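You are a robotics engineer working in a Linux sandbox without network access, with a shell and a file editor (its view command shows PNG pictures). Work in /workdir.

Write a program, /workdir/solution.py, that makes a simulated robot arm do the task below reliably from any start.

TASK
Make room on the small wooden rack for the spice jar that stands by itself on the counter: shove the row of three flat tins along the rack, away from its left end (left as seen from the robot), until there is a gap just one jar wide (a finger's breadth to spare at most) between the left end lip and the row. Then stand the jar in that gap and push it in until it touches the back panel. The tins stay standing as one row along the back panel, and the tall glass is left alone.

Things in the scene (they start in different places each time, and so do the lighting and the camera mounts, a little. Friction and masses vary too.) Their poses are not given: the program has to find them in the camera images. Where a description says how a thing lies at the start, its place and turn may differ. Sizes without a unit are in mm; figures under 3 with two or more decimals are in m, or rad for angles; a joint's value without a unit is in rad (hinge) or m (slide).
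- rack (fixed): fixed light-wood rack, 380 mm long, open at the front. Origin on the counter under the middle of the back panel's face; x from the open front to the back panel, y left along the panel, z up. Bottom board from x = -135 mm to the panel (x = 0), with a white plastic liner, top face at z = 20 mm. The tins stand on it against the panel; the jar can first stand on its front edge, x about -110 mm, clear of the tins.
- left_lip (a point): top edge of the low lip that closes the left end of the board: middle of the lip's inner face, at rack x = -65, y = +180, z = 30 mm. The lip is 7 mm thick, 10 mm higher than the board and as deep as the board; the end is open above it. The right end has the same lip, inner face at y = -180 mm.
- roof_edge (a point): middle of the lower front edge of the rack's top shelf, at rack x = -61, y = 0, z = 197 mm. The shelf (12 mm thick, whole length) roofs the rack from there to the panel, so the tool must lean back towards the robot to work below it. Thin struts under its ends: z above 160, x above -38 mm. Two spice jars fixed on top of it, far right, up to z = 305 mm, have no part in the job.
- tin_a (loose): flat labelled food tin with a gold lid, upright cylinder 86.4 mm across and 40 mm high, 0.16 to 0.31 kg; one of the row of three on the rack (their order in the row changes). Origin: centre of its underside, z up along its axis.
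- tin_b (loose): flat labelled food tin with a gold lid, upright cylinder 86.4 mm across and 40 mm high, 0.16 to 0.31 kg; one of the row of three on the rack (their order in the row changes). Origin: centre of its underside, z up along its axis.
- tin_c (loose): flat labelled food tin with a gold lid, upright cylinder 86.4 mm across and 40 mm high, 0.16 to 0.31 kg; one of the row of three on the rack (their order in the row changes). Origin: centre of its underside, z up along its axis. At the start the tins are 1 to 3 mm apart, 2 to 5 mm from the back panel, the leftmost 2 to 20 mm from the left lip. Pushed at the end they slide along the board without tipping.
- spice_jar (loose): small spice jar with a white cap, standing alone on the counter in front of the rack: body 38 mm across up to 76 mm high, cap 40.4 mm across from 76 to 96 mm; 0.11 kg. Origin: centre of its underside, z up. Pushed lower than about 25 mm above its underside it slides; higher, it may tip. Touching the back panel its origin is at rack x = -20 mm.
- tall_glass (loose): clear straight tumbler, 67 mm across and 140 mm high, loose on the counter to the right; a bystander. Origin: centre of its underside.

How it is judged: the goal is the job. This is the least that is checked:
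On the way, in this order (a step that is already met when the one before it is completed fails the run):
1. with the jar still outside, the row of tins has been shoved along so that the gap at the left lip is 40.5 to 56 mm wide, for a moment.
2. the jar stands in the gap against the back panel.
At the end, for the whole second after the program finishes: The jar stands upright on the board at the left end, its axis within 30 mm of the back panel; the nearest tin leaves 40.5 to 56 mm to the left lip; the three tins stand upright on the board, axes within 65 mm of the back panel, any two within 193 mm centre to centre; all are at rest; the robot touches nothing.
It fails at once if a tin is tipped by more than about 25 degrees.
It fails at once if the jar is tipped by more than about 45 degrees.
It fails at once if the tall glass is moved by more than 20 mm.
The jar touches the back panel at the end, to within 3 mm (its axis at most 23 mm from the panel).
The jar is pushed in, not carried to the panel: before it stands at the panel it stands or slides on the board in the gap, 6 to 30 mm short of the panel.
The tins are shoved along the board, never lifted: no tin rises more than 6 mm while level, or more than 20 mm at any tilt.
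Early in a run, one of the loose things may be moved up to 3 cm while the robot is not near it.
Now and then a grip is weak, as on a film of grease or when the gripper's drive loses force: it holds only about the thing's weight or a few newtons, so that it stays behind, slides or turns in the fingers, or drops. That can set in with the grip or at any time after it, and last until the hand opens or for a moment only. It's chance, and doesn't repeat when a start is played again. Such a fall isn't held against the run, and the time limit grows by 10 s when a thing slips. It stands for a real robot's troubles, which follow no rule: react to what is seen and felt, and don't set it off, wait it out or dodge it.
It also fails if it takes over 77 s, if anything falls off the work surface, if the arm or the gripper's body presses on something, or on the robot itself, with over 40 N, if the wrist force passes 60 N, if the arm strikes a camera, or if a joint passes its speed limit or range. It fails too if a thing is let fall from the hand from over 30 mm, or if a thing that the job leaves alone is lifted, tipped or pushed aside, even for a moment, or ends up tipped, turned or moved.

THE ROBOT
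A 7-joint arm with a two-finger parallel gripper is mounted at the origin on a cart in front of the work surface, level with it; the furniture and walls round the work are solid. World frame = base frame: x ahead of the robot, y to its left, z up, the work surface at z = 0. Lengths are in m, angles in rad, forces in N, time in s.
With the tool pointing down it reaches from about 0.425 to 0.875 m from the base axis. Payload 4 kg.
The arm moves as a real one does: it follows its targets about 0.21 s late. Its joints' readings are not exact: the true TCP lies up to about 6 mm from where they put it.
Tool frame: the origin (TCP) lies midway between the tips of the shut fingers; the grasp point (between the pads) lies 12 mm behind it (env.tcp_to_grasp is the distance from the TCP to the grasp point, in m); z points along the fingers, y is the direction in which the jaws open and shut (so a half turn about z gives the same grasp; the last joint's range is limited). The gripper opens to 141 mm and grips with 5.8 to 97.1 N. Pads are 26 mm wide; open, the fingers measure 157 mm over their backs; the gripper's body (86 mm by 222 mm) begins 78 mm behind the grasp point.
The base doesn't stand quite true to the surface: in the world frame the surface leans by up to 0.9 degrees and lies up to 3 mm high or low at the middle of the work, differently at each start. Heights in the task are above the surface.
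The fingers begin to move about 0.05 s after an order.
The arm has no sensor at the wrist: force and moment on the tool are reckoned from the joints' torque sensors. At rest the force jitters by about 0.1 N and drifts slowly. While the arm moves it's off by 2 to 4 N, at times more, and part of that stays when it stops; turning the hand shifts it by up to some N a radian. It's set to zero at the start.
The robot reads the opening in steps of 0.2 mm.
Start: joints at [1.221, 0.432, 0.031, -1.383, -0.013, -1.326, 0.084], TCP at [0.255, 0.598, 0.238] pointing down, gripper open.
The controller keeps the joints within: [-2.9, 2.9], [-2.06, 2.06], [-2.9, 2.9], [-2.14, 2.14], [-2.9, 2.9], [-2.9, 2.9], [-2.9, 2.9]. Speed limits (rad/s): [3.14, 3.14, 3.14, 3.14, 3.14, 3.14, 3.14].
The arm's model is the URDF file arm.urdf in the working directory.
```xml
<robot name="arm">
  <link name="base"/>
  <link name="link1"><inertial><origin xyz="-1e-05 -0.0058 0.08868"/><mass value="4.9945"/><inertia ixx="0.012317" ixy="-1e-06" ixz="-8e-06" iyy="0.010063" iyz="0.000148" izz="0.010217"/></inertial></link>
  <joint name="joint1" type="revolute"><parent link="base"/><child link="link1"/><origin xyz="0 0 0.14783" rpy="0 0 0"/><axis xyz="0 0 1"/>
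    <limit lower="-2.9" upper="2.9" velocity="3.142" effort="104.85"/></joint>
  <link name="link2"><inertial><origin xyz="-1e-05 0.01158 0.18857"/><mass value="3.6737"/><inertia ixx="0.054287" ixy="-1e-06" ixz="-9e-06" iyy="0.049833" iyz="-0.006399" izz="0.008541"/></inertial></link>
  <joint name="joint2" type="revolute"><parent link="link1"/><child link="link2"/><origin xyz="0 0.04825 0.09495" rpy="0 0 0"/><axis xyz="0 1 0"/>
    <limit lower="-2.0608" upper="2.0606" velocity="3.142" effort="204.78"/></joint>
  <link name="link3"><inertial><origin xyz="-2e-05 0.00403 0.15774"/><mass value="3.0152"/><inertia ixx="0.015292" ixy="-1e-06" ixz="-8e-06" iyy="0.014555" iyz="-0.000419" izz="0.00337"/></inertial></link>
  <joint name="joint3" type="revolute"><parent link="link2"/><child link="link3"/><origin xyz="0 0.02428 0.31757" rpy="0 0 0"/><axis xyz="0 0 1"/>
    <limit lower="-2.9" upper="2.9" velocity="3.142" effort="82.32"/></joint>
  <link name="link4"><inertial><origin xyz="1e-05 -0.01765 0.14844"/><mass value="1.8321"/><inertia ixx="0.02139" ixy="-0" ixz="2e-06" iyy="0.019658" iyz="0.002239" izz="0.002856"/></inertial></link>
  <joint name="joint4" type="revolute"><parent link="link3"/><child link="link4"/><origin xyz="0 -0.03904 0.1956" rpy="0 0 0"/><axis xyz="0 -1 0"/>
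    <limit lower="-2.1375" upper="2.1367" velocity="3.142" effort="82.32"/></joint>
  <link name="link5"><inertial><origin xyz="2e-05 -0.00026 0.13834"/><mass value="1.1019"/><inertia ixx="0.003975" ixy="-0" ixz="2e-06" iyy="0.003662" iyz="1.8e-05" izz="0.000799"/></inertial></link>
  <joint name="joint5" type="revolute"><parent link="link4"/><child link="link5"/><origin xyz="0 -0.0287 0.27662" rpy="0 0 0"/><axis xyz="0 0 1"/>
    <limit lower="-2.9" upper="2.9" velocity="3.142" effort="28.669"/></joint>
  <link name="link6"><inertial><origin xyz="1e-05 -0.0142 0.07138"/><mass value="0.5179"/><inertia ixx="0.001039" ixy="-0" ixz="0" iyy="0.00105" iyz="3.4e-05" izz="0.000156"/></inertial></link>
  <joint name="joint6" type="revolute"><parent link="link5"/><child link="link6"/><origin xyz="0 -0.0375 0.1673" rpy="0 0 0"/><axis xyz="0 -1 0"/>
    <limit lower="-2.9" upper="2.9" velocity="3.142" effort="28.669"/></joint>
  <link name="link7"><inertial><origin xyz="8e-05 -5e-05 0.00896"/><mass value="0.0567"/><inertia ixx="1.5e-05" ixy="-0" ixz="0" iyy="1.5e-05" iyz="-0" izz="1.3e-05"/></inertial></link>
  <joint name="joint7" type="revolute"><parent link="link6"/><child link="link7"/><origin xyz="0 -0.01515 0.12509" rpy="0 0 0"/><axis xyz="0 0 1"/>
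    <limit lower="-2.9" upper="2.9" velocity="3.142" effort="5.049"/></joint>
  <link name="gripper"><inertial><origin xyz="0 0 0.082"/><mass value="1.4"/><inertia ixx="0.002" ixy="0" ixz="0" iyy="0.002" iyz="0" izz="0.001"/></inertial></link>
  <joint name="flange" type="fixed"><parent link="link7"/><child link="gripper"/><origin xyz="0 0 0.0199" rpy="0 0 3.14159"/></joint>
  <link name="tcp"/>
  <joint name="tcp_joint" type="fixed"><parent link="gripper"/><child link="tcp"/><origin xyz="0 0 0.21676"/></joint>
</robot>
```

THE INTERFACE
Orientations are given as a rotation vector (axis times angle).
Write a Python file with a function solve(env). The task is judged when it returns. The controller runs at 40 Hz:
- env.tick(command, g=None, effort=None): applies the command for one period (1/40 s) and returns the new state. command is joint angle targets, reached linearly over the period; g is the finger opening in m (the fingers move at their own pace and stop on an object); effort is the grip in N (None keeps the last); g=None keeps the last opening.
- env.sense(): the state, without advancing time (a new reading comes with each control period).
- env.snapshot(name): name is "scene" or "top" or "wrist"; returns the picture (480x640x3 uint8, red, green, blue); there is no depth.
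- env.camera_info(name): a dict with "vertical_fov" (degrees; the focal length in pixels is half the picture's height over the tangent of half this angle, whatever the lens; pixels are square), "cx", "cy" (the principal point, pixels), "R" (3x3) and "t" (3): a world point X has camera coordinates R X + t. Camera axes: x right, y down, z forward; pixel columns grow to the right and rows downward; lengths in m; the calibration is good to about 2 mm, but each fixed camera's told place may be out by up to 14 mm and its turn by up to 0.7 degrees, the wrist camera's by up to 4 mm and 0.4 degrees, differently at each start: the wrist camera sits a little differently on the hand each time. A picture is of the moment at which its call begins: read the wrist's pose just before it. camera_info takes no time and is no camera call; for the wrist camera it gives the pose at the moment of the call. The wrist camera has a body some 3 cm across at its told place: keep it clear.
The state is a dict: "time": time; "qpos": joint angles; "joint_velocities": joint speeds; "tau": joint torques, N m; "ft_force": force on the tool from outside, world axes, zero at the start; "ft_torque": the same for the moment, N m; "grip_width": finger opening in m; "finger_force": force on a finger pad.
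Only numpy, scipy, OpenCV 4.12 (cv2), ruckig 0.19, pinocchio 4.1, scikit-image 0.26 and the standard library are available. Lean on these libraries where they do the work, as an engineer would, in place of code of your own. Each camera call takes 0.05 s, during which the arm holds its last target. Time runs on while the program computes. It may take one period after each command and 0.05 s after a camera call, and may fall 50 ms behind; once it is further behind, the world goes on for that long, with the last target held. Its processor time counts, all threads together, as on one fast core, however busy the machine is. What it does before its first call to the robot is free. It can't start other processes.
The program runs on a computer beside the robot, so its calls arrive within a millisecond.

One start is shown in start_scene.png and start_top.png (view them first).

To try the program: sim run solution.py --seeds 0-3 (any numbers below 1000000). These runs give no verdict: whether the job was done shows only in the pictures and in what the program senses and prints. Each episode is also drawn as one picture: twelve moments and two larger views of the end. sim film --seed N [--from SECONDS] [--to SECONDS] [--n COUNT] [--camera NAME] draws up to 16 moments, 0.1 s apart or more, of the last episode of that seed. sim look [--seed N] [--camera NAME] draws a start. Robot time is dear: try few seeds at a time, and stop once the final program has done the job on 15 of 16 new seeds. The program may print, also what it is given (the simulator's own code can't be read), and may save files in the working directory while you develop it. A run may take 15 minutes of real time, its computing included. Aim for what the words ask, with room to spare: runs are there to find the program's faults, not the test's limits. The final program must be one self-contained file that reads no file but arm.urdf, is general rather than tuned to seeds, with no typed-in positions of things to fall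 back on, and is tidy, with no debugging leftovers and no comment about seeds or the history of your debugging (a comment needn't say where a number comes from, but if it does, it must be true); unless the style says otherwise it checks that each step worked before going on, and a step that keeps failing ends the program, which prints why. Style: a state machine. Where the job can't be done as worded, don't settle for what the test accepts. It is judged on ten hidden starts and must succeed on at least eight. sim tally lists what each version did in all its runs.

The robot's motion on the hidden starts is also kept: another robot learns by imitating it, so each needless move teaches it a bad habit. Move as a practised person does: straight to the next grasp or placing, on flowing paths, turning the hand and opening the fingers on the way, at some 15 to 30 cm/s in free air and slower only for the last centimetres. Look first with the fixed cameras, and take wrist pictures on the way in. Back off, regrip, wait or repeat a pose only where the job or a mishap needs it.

View /workdir/start_scene.png

View /workdir/start_top.png

```bash
cd /workdir; ls -la; cat arm.urdf | head -50; sim --help; sim run --help; sim look --help; sim film --help; nproc; python3 -V
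```

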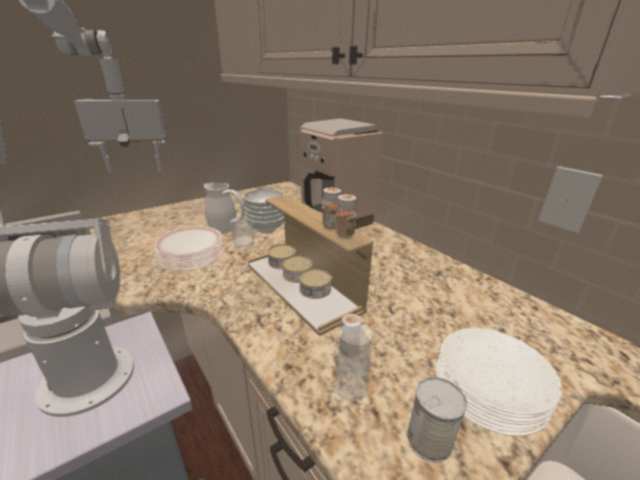

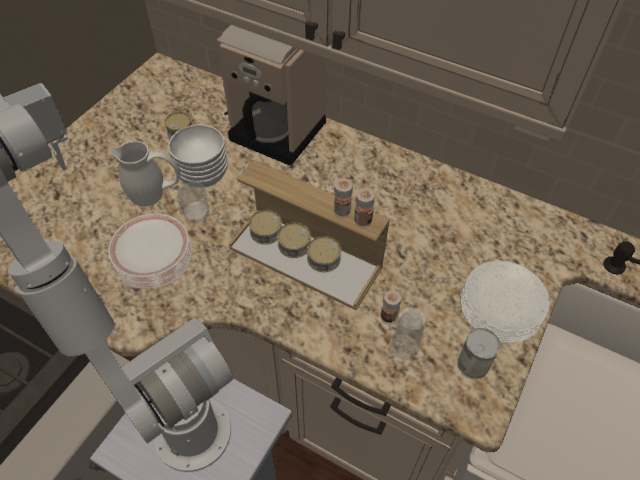

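```text
total 908
drwxr-xr-x  3 agent agent   4096 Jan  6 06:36 .
drwxr-xr-x 23 root  root    4096 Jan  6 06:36 ..
-rw-r--r--  1 agent agent   3473 Jan  1  1970 arm.urdf
drwxr-xr-x  2 agent agent   4096 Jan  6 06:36 pics
-rw-r--r--  1 agent agent 453243 Jan  1  1970 start_scene.png
-rw-r--r--  1 agent agent 455063 Jan  1  1970 start_top.png
<robot name="arm">
  <link name="base"/>
  <link name="link1"><inertial><origin xyz="-1e-05 -0.0058 0.08868"/><mass value="4.9945"/><inertia ixx="0.012317" ixy="-1e-06" ixz="-8e-06" iyy="0.010063" iyz="0.000148" izz="0.010217"/></inertial></link>
  <joint name="joint1" type="revolute"><parent link="base"/><child link="link1"/><origin xyz="0 0 0.14783" rpy="0 0 0"/><axis xyz="0 0 1"/>
    <limit lower="-2.9" upper="2.9" velocity="3.142" effort="104.85"/></joint>
  <link name="link2"><inertial><origin xyz="-1e-05 0.01158 0.18857"/><mass value="3.6737"/><inertia ixx="0.054287" ixy="-1e-06" ixz="-9e-06" iyy="0.049833" iyz="-0.006399" izz="0.008541"/></inertial></link>
  <joint name="joint2" type="revolute"><parent link="link1"/><child link="link2"/><origin xyz="0 0.04825 0.09495" rpy="0 0 0"/><axis xyz="0 1 0"/>
    <limit lower="-2.0608" upper="2.0606" velocity="3.142" effort="204.78"/></joint>
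  <link name="link3"><inertial><origin xyz="-2e-05 0.00403 0.15774"/><mass value="3.0152"/><inertia ixx="0.015292" ixy="-1e-06" ixz="-8e-06" iyy="0.014555" iyz="-0.000419" izz="0.00337"/></inertial></link>
  <joint name="joint3" type="revolute"><parent link="link2"/><child link="link3"/><origin xyz="0 0.02428 0.31757" rpy="0 0 0"/><axis xyz="0 0 1"/>
    <limit lower="-2.9" upper="2.9" velocity="3.142" effort="82.32"/></joint>
  <link name="link4"><inertial><origin xyz="1e-05 -0.01765 0.14844"/><mass value="1.8321"/><inertia ixx="0.02139" ixy="-0" ixz="2e-06" iyy="0.019658" iyz="0.002239" izz="0.002856"/></inertial></link>
  <joint name="joint4" type="revolute"><parent link="link3"/><child link="link4"/><origin xyz="0 -0.03904 0.1956" rpy="0 0 0"/><axis xyz="0 -1 0"/>
    <limit lower="-2.1375" upper="2.1367" velocity="3.142" effort="82.32"/></joint>
  <link name="link5"><inertial><origin xyz="2e-05 -0.00026 0.13834"/><mass value="1.1019"/><inertia ixx="0.003975" ixy="-0" ixz="2e-06" iyy="0.003662" iyz="1.8e-05" izz="0.000799"/></inertial></link>
  <joint name="joint5" type="revolute"><parent link="link4"/><child link="link5"/><origin xyz="0 -0.0287 0.27662" rpy="0 0 0"/><axis xyz="0 0 1"/>
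    <limit lower="-2.9" upper="2.9" velocity="3.142" effort="28.669"/></joint>
  <link name="link6"><inertial><origin xyz="1e-05 -0.0142 0.07138"/><mass value="0.5179"/><inertia ixx="0.001039" ixy="-0" ixz="0" iyy="0.00105" iyz="3.4e-05" izz="0.000156"/></inertial></link>
  <joint name="joint6" type="revolute"><parent link="link5"/><child link="link6"/><origin xyz="0 -0.0375 0.1673" rpy="0 0 0"/><axis xyz="0 -1 0"/>
    <limit lower="-2.9" upper="2.9" velocity="3.142" effort="28.669"/></joint>
  <link name="link7"><inertial><origin xyz="8e-05 -5e-05 0.00896"/><mass value="0.0567"/><inertia ixx="1.5e-05" ixy="-0" ixz="0" iyy="1.5e-05" iyz="-0" izz="1.3e-05"/></inertial></link>
  <joint name="joint7" type="revolute"><parent link="link6"/><child link="link7"/><origin xyz="0 -0.01515 0.12509" rpy="0 0 0"/><axis xyz="0 0 1"/>
    <limit lower="-2.9" upper="2.9" velocity="3.142" effort="5.049"/></joint>
  <link name="gripper"><inertial><origin xyz="0 0 0.082"/><mass value="1.4"/><inertia ixx="0.002" ixy="0" ixz="0" iyy="0.002" iyz="0" izz="0.001"/></inertial></link>
  <joint name="flange" type="fixed"><parent link="link7"/><child link="gripper"/><origin xyz="0 0 0.0199" rpy="0 0 3.14159"/></joint>
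  <link name="tcp"/>
  <joint name="tcp_joint" type="fixed"><parent link="gripper"/><child link="tcp"/><origin xyz="0 0 0.21676"/></joint>
</robot>usage: sim [-h] {run,look,film,tally} ...

positional arguments:
  {run,look,film,tally}

options:
  -h, --help            show this help message and exit
usage: sim run [-h] [--seeds SEEDS] [--film] program

positional arguments:
  program

options:
  -h, --help     show this help message and exit
  --seeds SEEDS
  --film
usage: sim look [-h] [--seed SEED] [--camera CAMERA]

options:
  -h, --help       show this help message and exit
  --seed SEED
  --camera CAMERA
usage: sim film [-h] [--seed SEED] [--from START] [--to STOP] [--n N]
                [--camera CAMERA]

options:
  -h, --help       show this help message and exit
  --seed SEED
  --from START
  --to STOP
  --n N
  --camera CAMERA
4
Python 3.13.15
```

```bash
cd /workdir; mkdir -p dev data; cat > dev/grab.py <<'E'
import numpy as np, cv2, pickle, time, os
def solve(env):
    d={}
    for n in ("scene","top","wrist"):
        d[n]=(env.snapshot(n),env.camera_info(n))
    d['s']=env.sense()
    k=len([f for f in os.listdir('data') if f.startswith('g')])
    pickle.dump(d,open(f'data/g{k}_{os.getpid()}.pkl','wb'))
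    print(k,os.getpid(),{n:d[n][1] for n in ("scene","top","wrist")},d['s'], [a for a in dir(env) if a[0]!='_'], env.tcp_to_grasp)
E
time sim run dev/grab.py --seeds 0-0; ls data pics; sim look --seed 1; sim tally
```

```text
seed 0: ran (1.45 s)
  peaks (forces smoothed over 0.04 s; joint_speed as a share of its limit): {'wrist_N': 0.14, 'joint_speed': 0.0}
  printed:
    0 920 {'scene': {'vertical_fov': 70.78584879685822, 'cx': 318.26845040950076, 'cy': 250.48178902130869, 'R': array([[ 0.80653919, -0.58985127, -0.03962343],
           [-0.31544839, -0.37270868, -0.87268583],
           [ 0.49998685,  0.71635446, -0.48667179]]), 't': array([-0.4417536 ,  0.25479182,  0.70849273])}, 'top': {'vertical_fov': 43.049007978109664, 'cx': 324.687746153357, 'cy': 238.79054301229272, 'R': array([[ 0.42782627, -0.90384019, -0.00613082],
           [-0.72031076, -0.33684084, -0.60637501],
           [ 0.546001  ,  0.26383926, -0.79515518]]), 't': array([-0.26963814,  0.45390539,  1.2896779 ])}, 'wrist': {'vertical_fov': 52.5913324345541, 'cx': 320.8119514168217, 'cy': 239.73726911410705, 'R': array([[ 0.92157092, -0.38820217, -0.00247144],
           [-0.37683414, -0.89607745,  0.23460869],
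           [-0.0932902 , -0.21527723, -0.97208675]]), 't': array([0.00193712, 0.60297108, 0.5901978 ])}} {'time': 0.15, 'qpos': array([ 1.2241096 ,  0.43742449,  0.03419654, -1.38335963, -0.0132546 ,
           -1.32345059,  0.08574209]), 'joint_velocities': array([ 0.00134539,  0.00119427, -0.00068854,  0.0010618 ,  0.00358766,
            0.00058793, -0.00055153]), 'tau': array([-2.69575997e-01, -3.40387237e+01, -1.84489299e+00,  1.87733998e+01,
           -1.61005733e+00, -2.27139598e-01, -2.96942886e-03]), 'ft_force': array([ 0.21844832, -0.09718318,  0.00329088]), 'ft_torque': array([-0.01573893, -0.03385599, -0.00120655]), 'finger_force': 0.0, 'grip_width': 0.140576} ['IKError', 'camera_info', 'sense', 'snapshot', 'tcp_to_grasp', 'tick'] 0.0115
1 run
data:
g0_920.pkl

pics:
picture: /workdir/pics/look_1.png
version 1, dev/grab.py: 1 runs, on seeds 0; peak wrist force 0 N, highest fall 0 mm, largest shift of a thing to be left alone 0 mm
The program as it stands hasn't run.

real	0m18.803s
user	0m0.051s
sys	0m0.008s
```

```bash
cd /workdir; cat > dev/grab.py <<'E'
import numpy as np, cv2, pickle, time, os
def solve(env):
    d={}
    for n in ("scene","top","wrist"):
        d[n]=(env.snapshot(n),env.camera_info(n))
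    d['s']=env.sense()
    f=f'data/g_{int(time.time()*1000)%10**9}_{os.getpid()}.pkl'
    pickle.dump(d,open(f,'wb'))
    print(f)
E
rm data/*; time sim run dev/grab.py --seeds 0-15 | tee dev/grab.log | grep -E "seed|data"; ls pics
```

View /workdir/pics/look_1.png

```text
seed 0: ran (1.45 s)
    data/g_217475407_968.pkl
seed 1: ran (1.45 s)
    data/g_217480756_969.pkl
seed 2: ran (1.45 s)
    data/g_217484730_971.pkl
seed 3: ran (1.45 s)
    data/g_217483670_974.pkl
seed 4: ran (1.45 s)
    data/g_217487639_985.pkl
seed 5: ran (1.45 s)
    data/g_217490769_998.pkl
seed 6: ran (1.45 s)
    data/g_217496859_1006.pkl
seed 7: ran (1.45 s)
    data/g_217495670_1009.pkl
seed 8: ran (1.45 s)
    data/g_217499888_1017.pkl
seed 9: ran (1.45 s)
    data/g_217502227_1030.pkl
seed 10: ran (1.45 s)
    data/g_217507703_1038.pkl
seed 11: ran (1.45 s)
    data/g_217508176_1046.pkl
seed 12: ran (1.45 s)
    data/g_217512948_1049.pkl
seed 13: ran (1.45 s)
    data/g_217513866_1062.pkl
seed 14: ran (1.45 s)
    data/g_217518068_1070.pkl
seed 15: ran (1.45 s)
    data/g_217518625_1078.pkl
look_1.png

real	0m51.247s
user	0m0.055s
sys	0m0.035s
```

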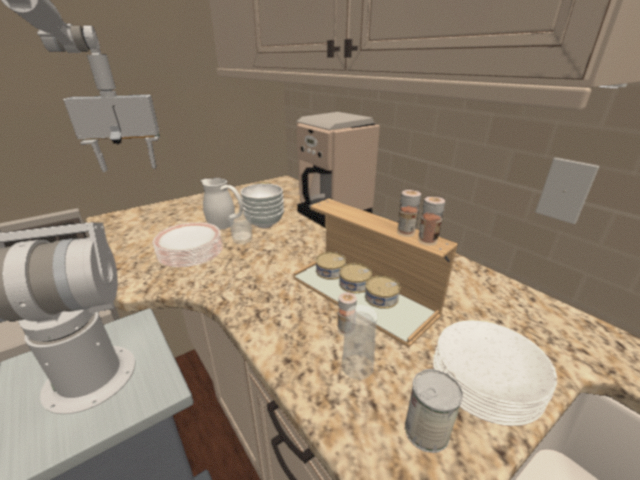

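```bash
cd /workdir; python3 - <<'E'
import re,os,pickle,cv2,numpy as np
t=open('dev/grab.log').read()
for s,f in re.findall(r'seed (\d+):.*?(data/\S+)',t,re.S): os.rename(f,f'data/s{s}.pkl')
D=[pickle.load(open(f'data/s{i}.pkl','rb')) for i in range(16)]
def tile(l,n): return np.vstack([np.hstack(l[i:i+n]) for i in range(0,len(l),n)])
cv2.imwrite('pics/top.png',tile([cv2.resize(d['top'][0][110:400,150:520,::-1],None,fx=1.35,fy=1.35) for d in D],4))
cv2.imwrite('pics/scene.png',tile([cv2.resize(d['scene'][0][150:440,150:520,::-1],None,fx=1.35,fy=1.35) for d in D],4))
cv2.imwrite('pics/wrist.png',tile([d['wrist'][0][:,:,::-1] for d in D[:4]],2))
np.set_printoptions(precision=3,suppress=True,linewidth=200)
for d in D:
    print(*[(round(d[n][1]['vertical_fov'],1),-d[n][1]['R'].T@d[n][1]['t']) for n in ('scene','top','wrist')],d['s']['qpos'])
E
```

View /workdir/pics/top.png

View /workdir/pics/scene.png

View /workdir/pics/wrist.png

```text
(70.8, array([ 0.082, -0.673,  0.55 ])) (43.0, array([-0.262, -0.431,  1.299])) (52.6, array([0.28 , 0.668, 0.432])) [ 1.224  0.437  0.034 -1.383 -0.013 -1.323  0.086]
(70.8, array([ 0.109, -0.647,  0.552])) (43.0, array([-0.256, -0.427,  1.298])) (52.6, array([0.28 , 0.667, 0.436])) [ 1.224  0.432  0.034 -1.383 -0.013 -1.327  0.086]
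(70.8, array([ 0.074, -0.668,  0.545])) (43.0, array([-0.283, -0.453,  1.319])) (52.6, array([0.283, 0.664, 0.433])) [ 1.219  0.432  0.034 -1.388 -0.013 -1.324  0.086]
(70.8, array([ 0.079, -0.651,  0.546])) (43.0, array([-0.284, -0.445,  1.304])) (52.6, array([0.283, 0.664, 0.433])) [ 1.218  0.432  0.034 -1.388 -0.01  -1.324  0.085]
(70.8, array([ 0.097, -0.638,  0.584])) (43.0, array([-0.257, -0.426,  1.292])) (52.6, array([0.28 , 0.668, 0.432])) [ 1.224  0.437  0.034 -1.383 -0.013 -1.327  0.086]
(70.8, array([ 0.091, -0.642,  0.543])) (43.0, array([-0.293, -0.449,  1.31 ])) (52.6, array([0.28 , 0.667, 0.436])) [ 1.224  0.432  0.034 -1.383 -0.013 -1.323  0.086]
(70.8, array([ 0.108, -0.635,  0.582])) (43.0, array([-0.274, -0.451,  1.328])) (52.6, array([0.28 , 0.667, 0.436])) [ 1.224  0.432  0.034 -1.383 -0.013 -1.326  0.086]
(70.8, array([ 0.063, -0.662,  0.536])) (43.0, array([-0.283, -0.438,  1.277])) (52.6, array([0.284, 0.664, 0.433])) [ 1.218  0.432  0.034 -1.388 -0.013 -1.324  0.085]
(70.8, array([ 0.075, -0.646,  0.57 ])) (43.0, array([-0.286, -0.427,  1.319])) (52.6, array([0.28 , 0.667, 0.436])) [ 1.224  0.432  0.034 -1.383 -0.013 -1.327  0.086]
(70.8, array([ 0.08 , -0.629,  0.555])) (43.0, array([-0.278, -0.425,  1.328])) (52.6, array([0.28 , 0.666, 0.435])) [ 1.224  0.433  0.034 -1.383 -0.013 -1.328  0.086]
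(70.8, array([ 0.075, -0.643,  0.551])) (43.0, array([-0.265, -0.448,  1.328])) (52.6, array([0.28 , 0.666, 0.433])) [ 1.224  0.432  0.034 -1.388 -0.013 -1.323  0.086]
(70.8, array([ 0.065, -0.64 ,  0.564])) (43.0, array([-0.303, -0.427,  1.284])) (52.6, array([0.284, 0.665, 0.436])) [ 1.218  0.432  0.034 -1.383 -0.013 -1.327  0.085]
(70.8, array([ 0.091, -0.642,  0.56 ])) (43.0, array([-0.304, -0.43 ,  1.314])) (52.6, array([0.284, 0.665, 0.436])) [ 1.218  0.432  0.034 -1.383 -0.013 -1.327  0.085]
(70.8, array([ 0.089, -0.648,  0.551])) (43.0, array([-0.256, -0.449,  1.307])) (52.6, array([0.281, 0.668, 0.432])) [ 1.224  0.437  0.034 -1.383 -0.013 -1.324  0.086]
(70.8, array([ 0.082, -0.643,  0.546])) (43.0, array([-0.302, -0.422,  1.287])) (52.6, array([0.284, 0.665, 0.436])) [ 1.218  0.432  0.034 -1.383 -0.013 -1.327  0.085]
(70.8, array([ 0.059, -0.659,  0.529])) (43.0, array([-0.287, -0.464,  1.282])) (52.6, array([0.283, 0.665, 0.433])) [ 1.219  0.432  0.034 -1.388 -0.013 -1.324  0.086]
```

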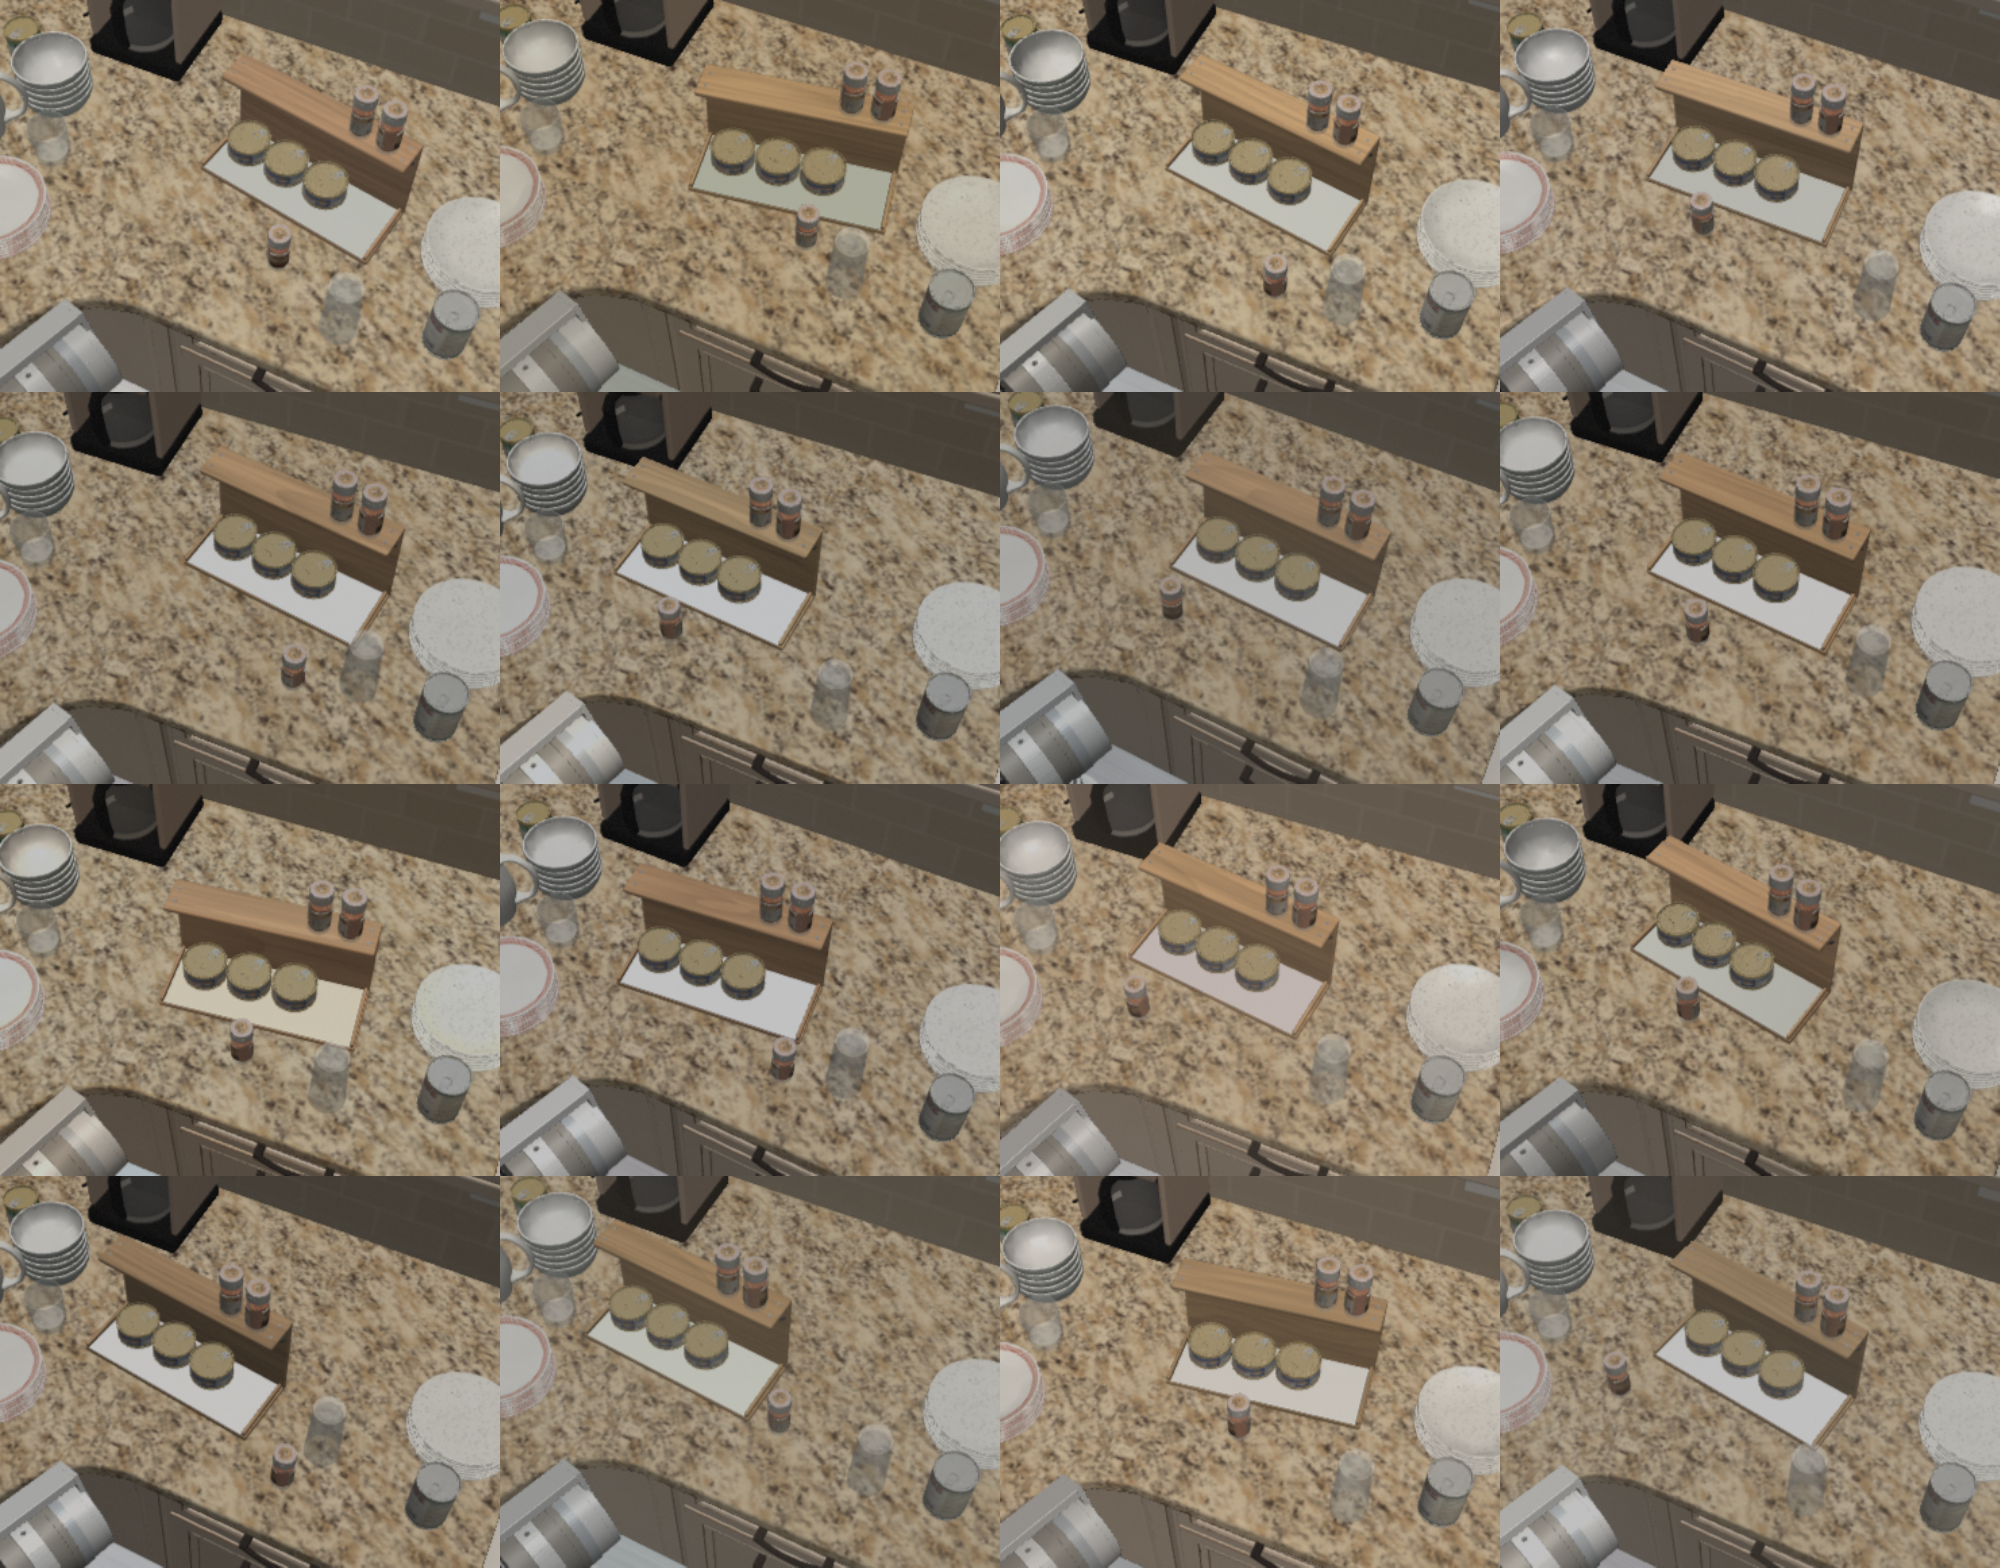

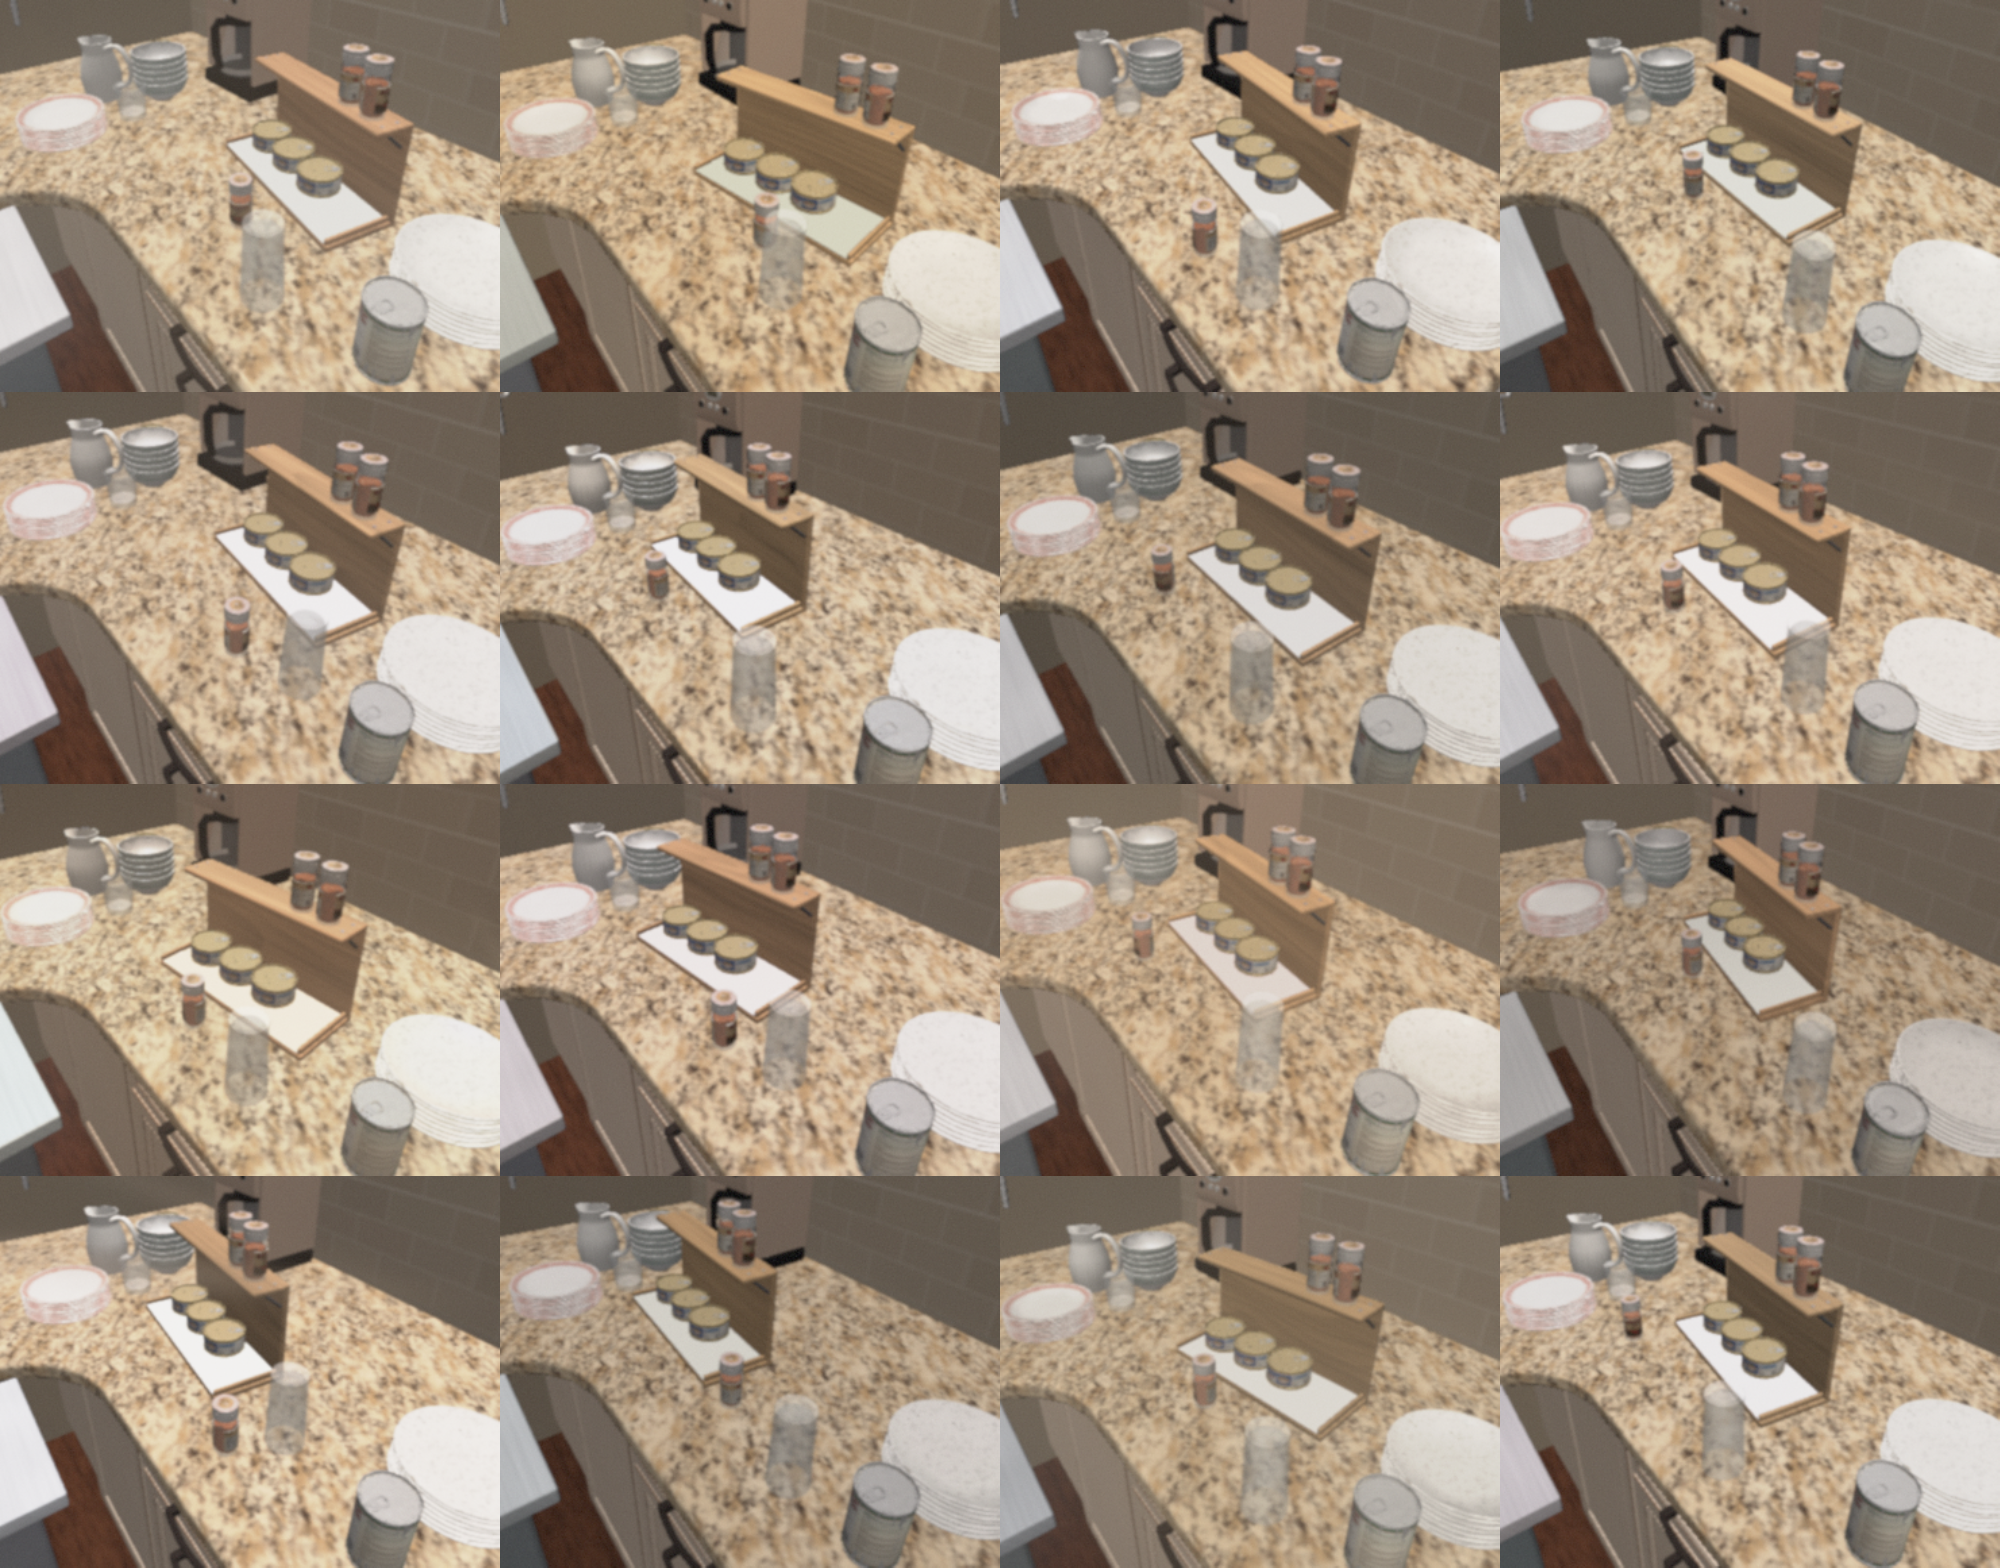

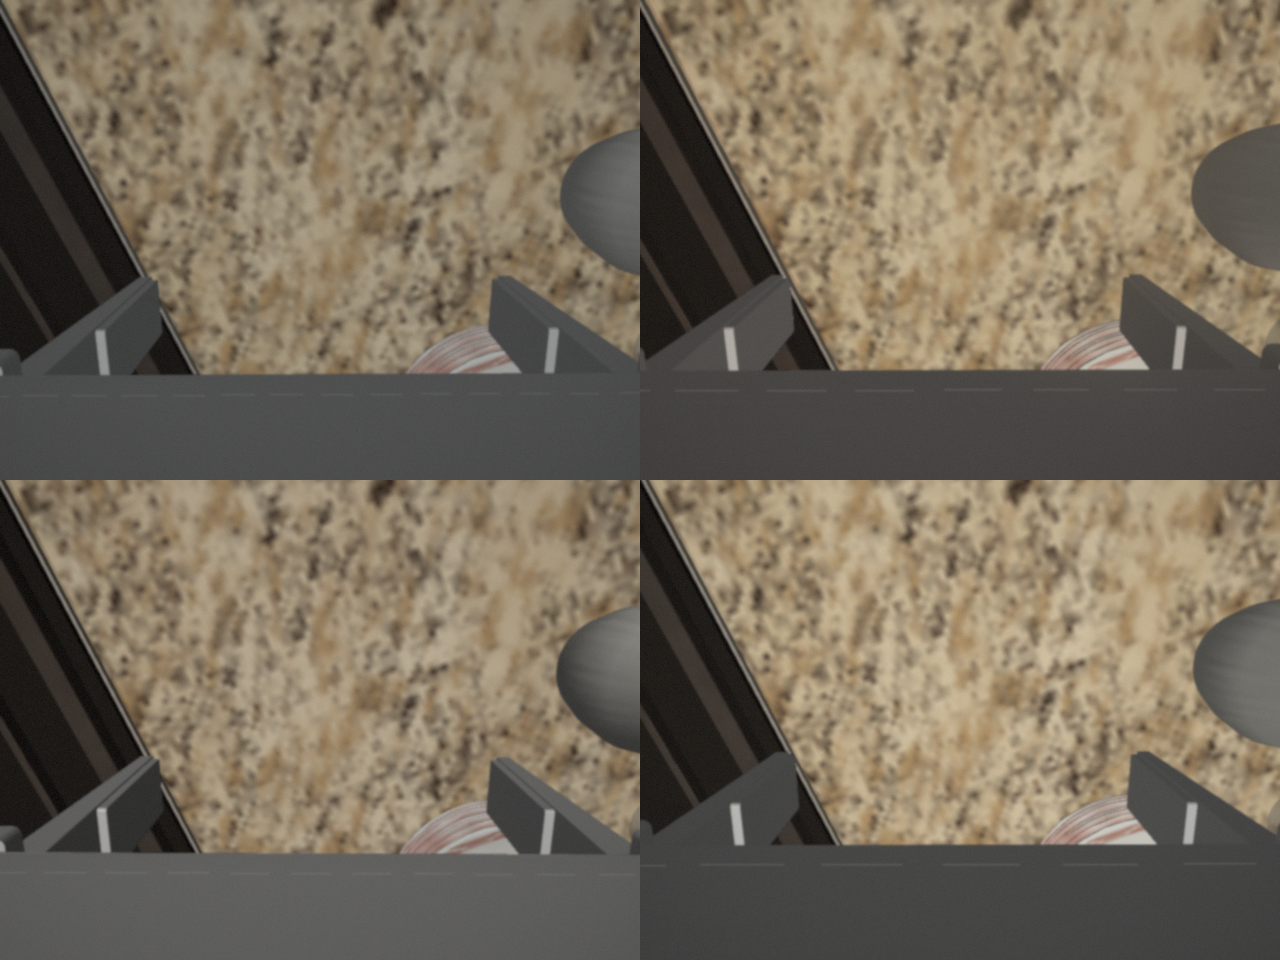

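```bash
cd /workdir; cat > dev/c.py <<'E'
import pickle,cv2,numpy as np,pinocchio as pin
np.set_printoptions(precision=4,suppress=True,linewidth=200)
def load(i): return pickle.load(open(f'/workdir/data/s{i}.pkl','rb'))
def tile(l,n):
    l=list(l)
    while len(l)%n: l.append(l[0]*0)
    return np.vstack([np.hstack(l[i:i+n]) for i in range(0,len(l),n)])
M=pin.buildModelFromUrdf('/workdir/arm.urdf');Dt=M.createData();F=M.getFrameId('tcp')
def fk(q):
    pin.framesForwardKinematics(M,Dt,np.array(q));return Dt.oMf[F].homogeneous.copy()
def f(c): return 240/np.tan(np.radians(c['vertical_fov'])/2)
def back(c,uv,z):
    d=c['R'].T@np.array([(uv[0]-c['cx'])/f(c),(uv[1]-c['cy'])/f(c),1]);o=-c['R'].T@c['t']
    return o+d*(z-o[2])/d[2]
E
python3 - <<'E'
import sys;sys.path.insert(0,'dev')
from c import *
for i in range(4):
    d=load(i);T=fk(d['s']['qpos']);c=d['wrist'][1]
    C=np.eye(4);C[:3,:3]=c['R'].T;C[:3,3]=-c['R'].T@c['t']
    if i==0:print(T)
    print(np.linalg.inv(T)@C,[ (d[n][1]['cx'],d[n][1]['cy'],d[n][1]['vertical_fov']) for n in ('top','scene','wrist')])
# ortho views
out=[]
for i in (0,1,12,13):
    d=load(i);im,c=d['top']
    xs=np.arange(1.1,0.1,-.00125);ys=np.arange(.6,-.6,-.00125)
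    X,Y=np.meshgrid(xs,ys,indexing='ij');P=np.stack([X,Y,X*0+.02],-1)@c['R'].T+c['t']
    o=cv2.remap(im,(P[...,0]/P[...,2]*f(c)+c['cx']).astype('f'),(P[...,1]/P[...,2]*f(c)+c['cy']).astype('f'),cv2.INTER_CUBIC)[:,:,::-1].copy()
    for k in range(0,1000,80): o[k:k+1]=(255,0,0);o[:,k:k+1]=(255,0,0)
    out.append(o)
cv2.imwrite('pics/a.png',tile(out,2))
d=load(0)
cv2.imwrite('pics/b.png',np.vstack([cv2.resize(d['top'][0][140:380,280:480,::-1],None,fx=4,fy=4,interpolation=cv2.INTER_CUBIC)]))
E
```

View /workdir/pics/a.png

View /workdir/pics/b.png

```text
[[ 0.3877  0.9218 -0.0023  0.2513]
 [ 0.9218 -0.3877 -0.0018  0.6006]
 [-0.0025 -0.0014 -1.      0.2351]
 [ 0.      0.      0.      1.    ]]
[[-0.0005 -0.9727 -0.2322  0.073 ]
 [ 1.     -0.0003 -0.0011  0.0004]
 [ 0.001  -0.2322  0.9727 -0.1973]
 [ 0.      0.      0.      1.    ]] [(324.687746153357, 238.79054301229272, 43.049007978109664), (318.26845040950076, 250.48178902130869, 70.78584879685822), (320.8119514168217, 239.73726911410705, 52.5913324345541)]
[[-0.0005 -0.9727 -0.2322  0.073 ]
 [ 1.     -0.0003 -0.0011  0.0004]
 [ 0.001  -0.2322  0.9727 -0.1973]
 [ 0.      0.      0.      1.    ]] [(324.687746153357, 238.79054301229272, 43.049007978109664), (318.26845040950076, 250.48178902130869, 70.78584879685822), (320.8119514168217, 239.73726911410705, 52.5913324345541)]
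[[-0.0005 -0.9727 -0.2321  0.073 ]
 [ 1.     -0.0003 -0.0011  0.0004]
 [ 0.001  -0.2321  0.9727 -0.1973]
 [ 0.      0.      0.      1.    ]] [(324.687746153357, 238.79054301229272, 43.049007978109664), (318.26845040950076, 250.48178902130869, 70.78584879685822), (320.8119514168217, 239.73726911410705, 52.5913324345541)]
[[-0.0005 -0.9727 -0.2322  0.073 ]
 [ 1.     -0.0003 -0.0011  0.0004]
 [ 0.001  -0.2322  0.9727 -0.1973]
 [ 0.      0.      0.      1.    ]] [(324.687746153357, 238.79054301229272, 43.049007978109664), (318.26845040950076, 250.48178902130869, 70.78584879685822), (320.8119514168217, 239.73726911410705, 52.5913324345541)]
```

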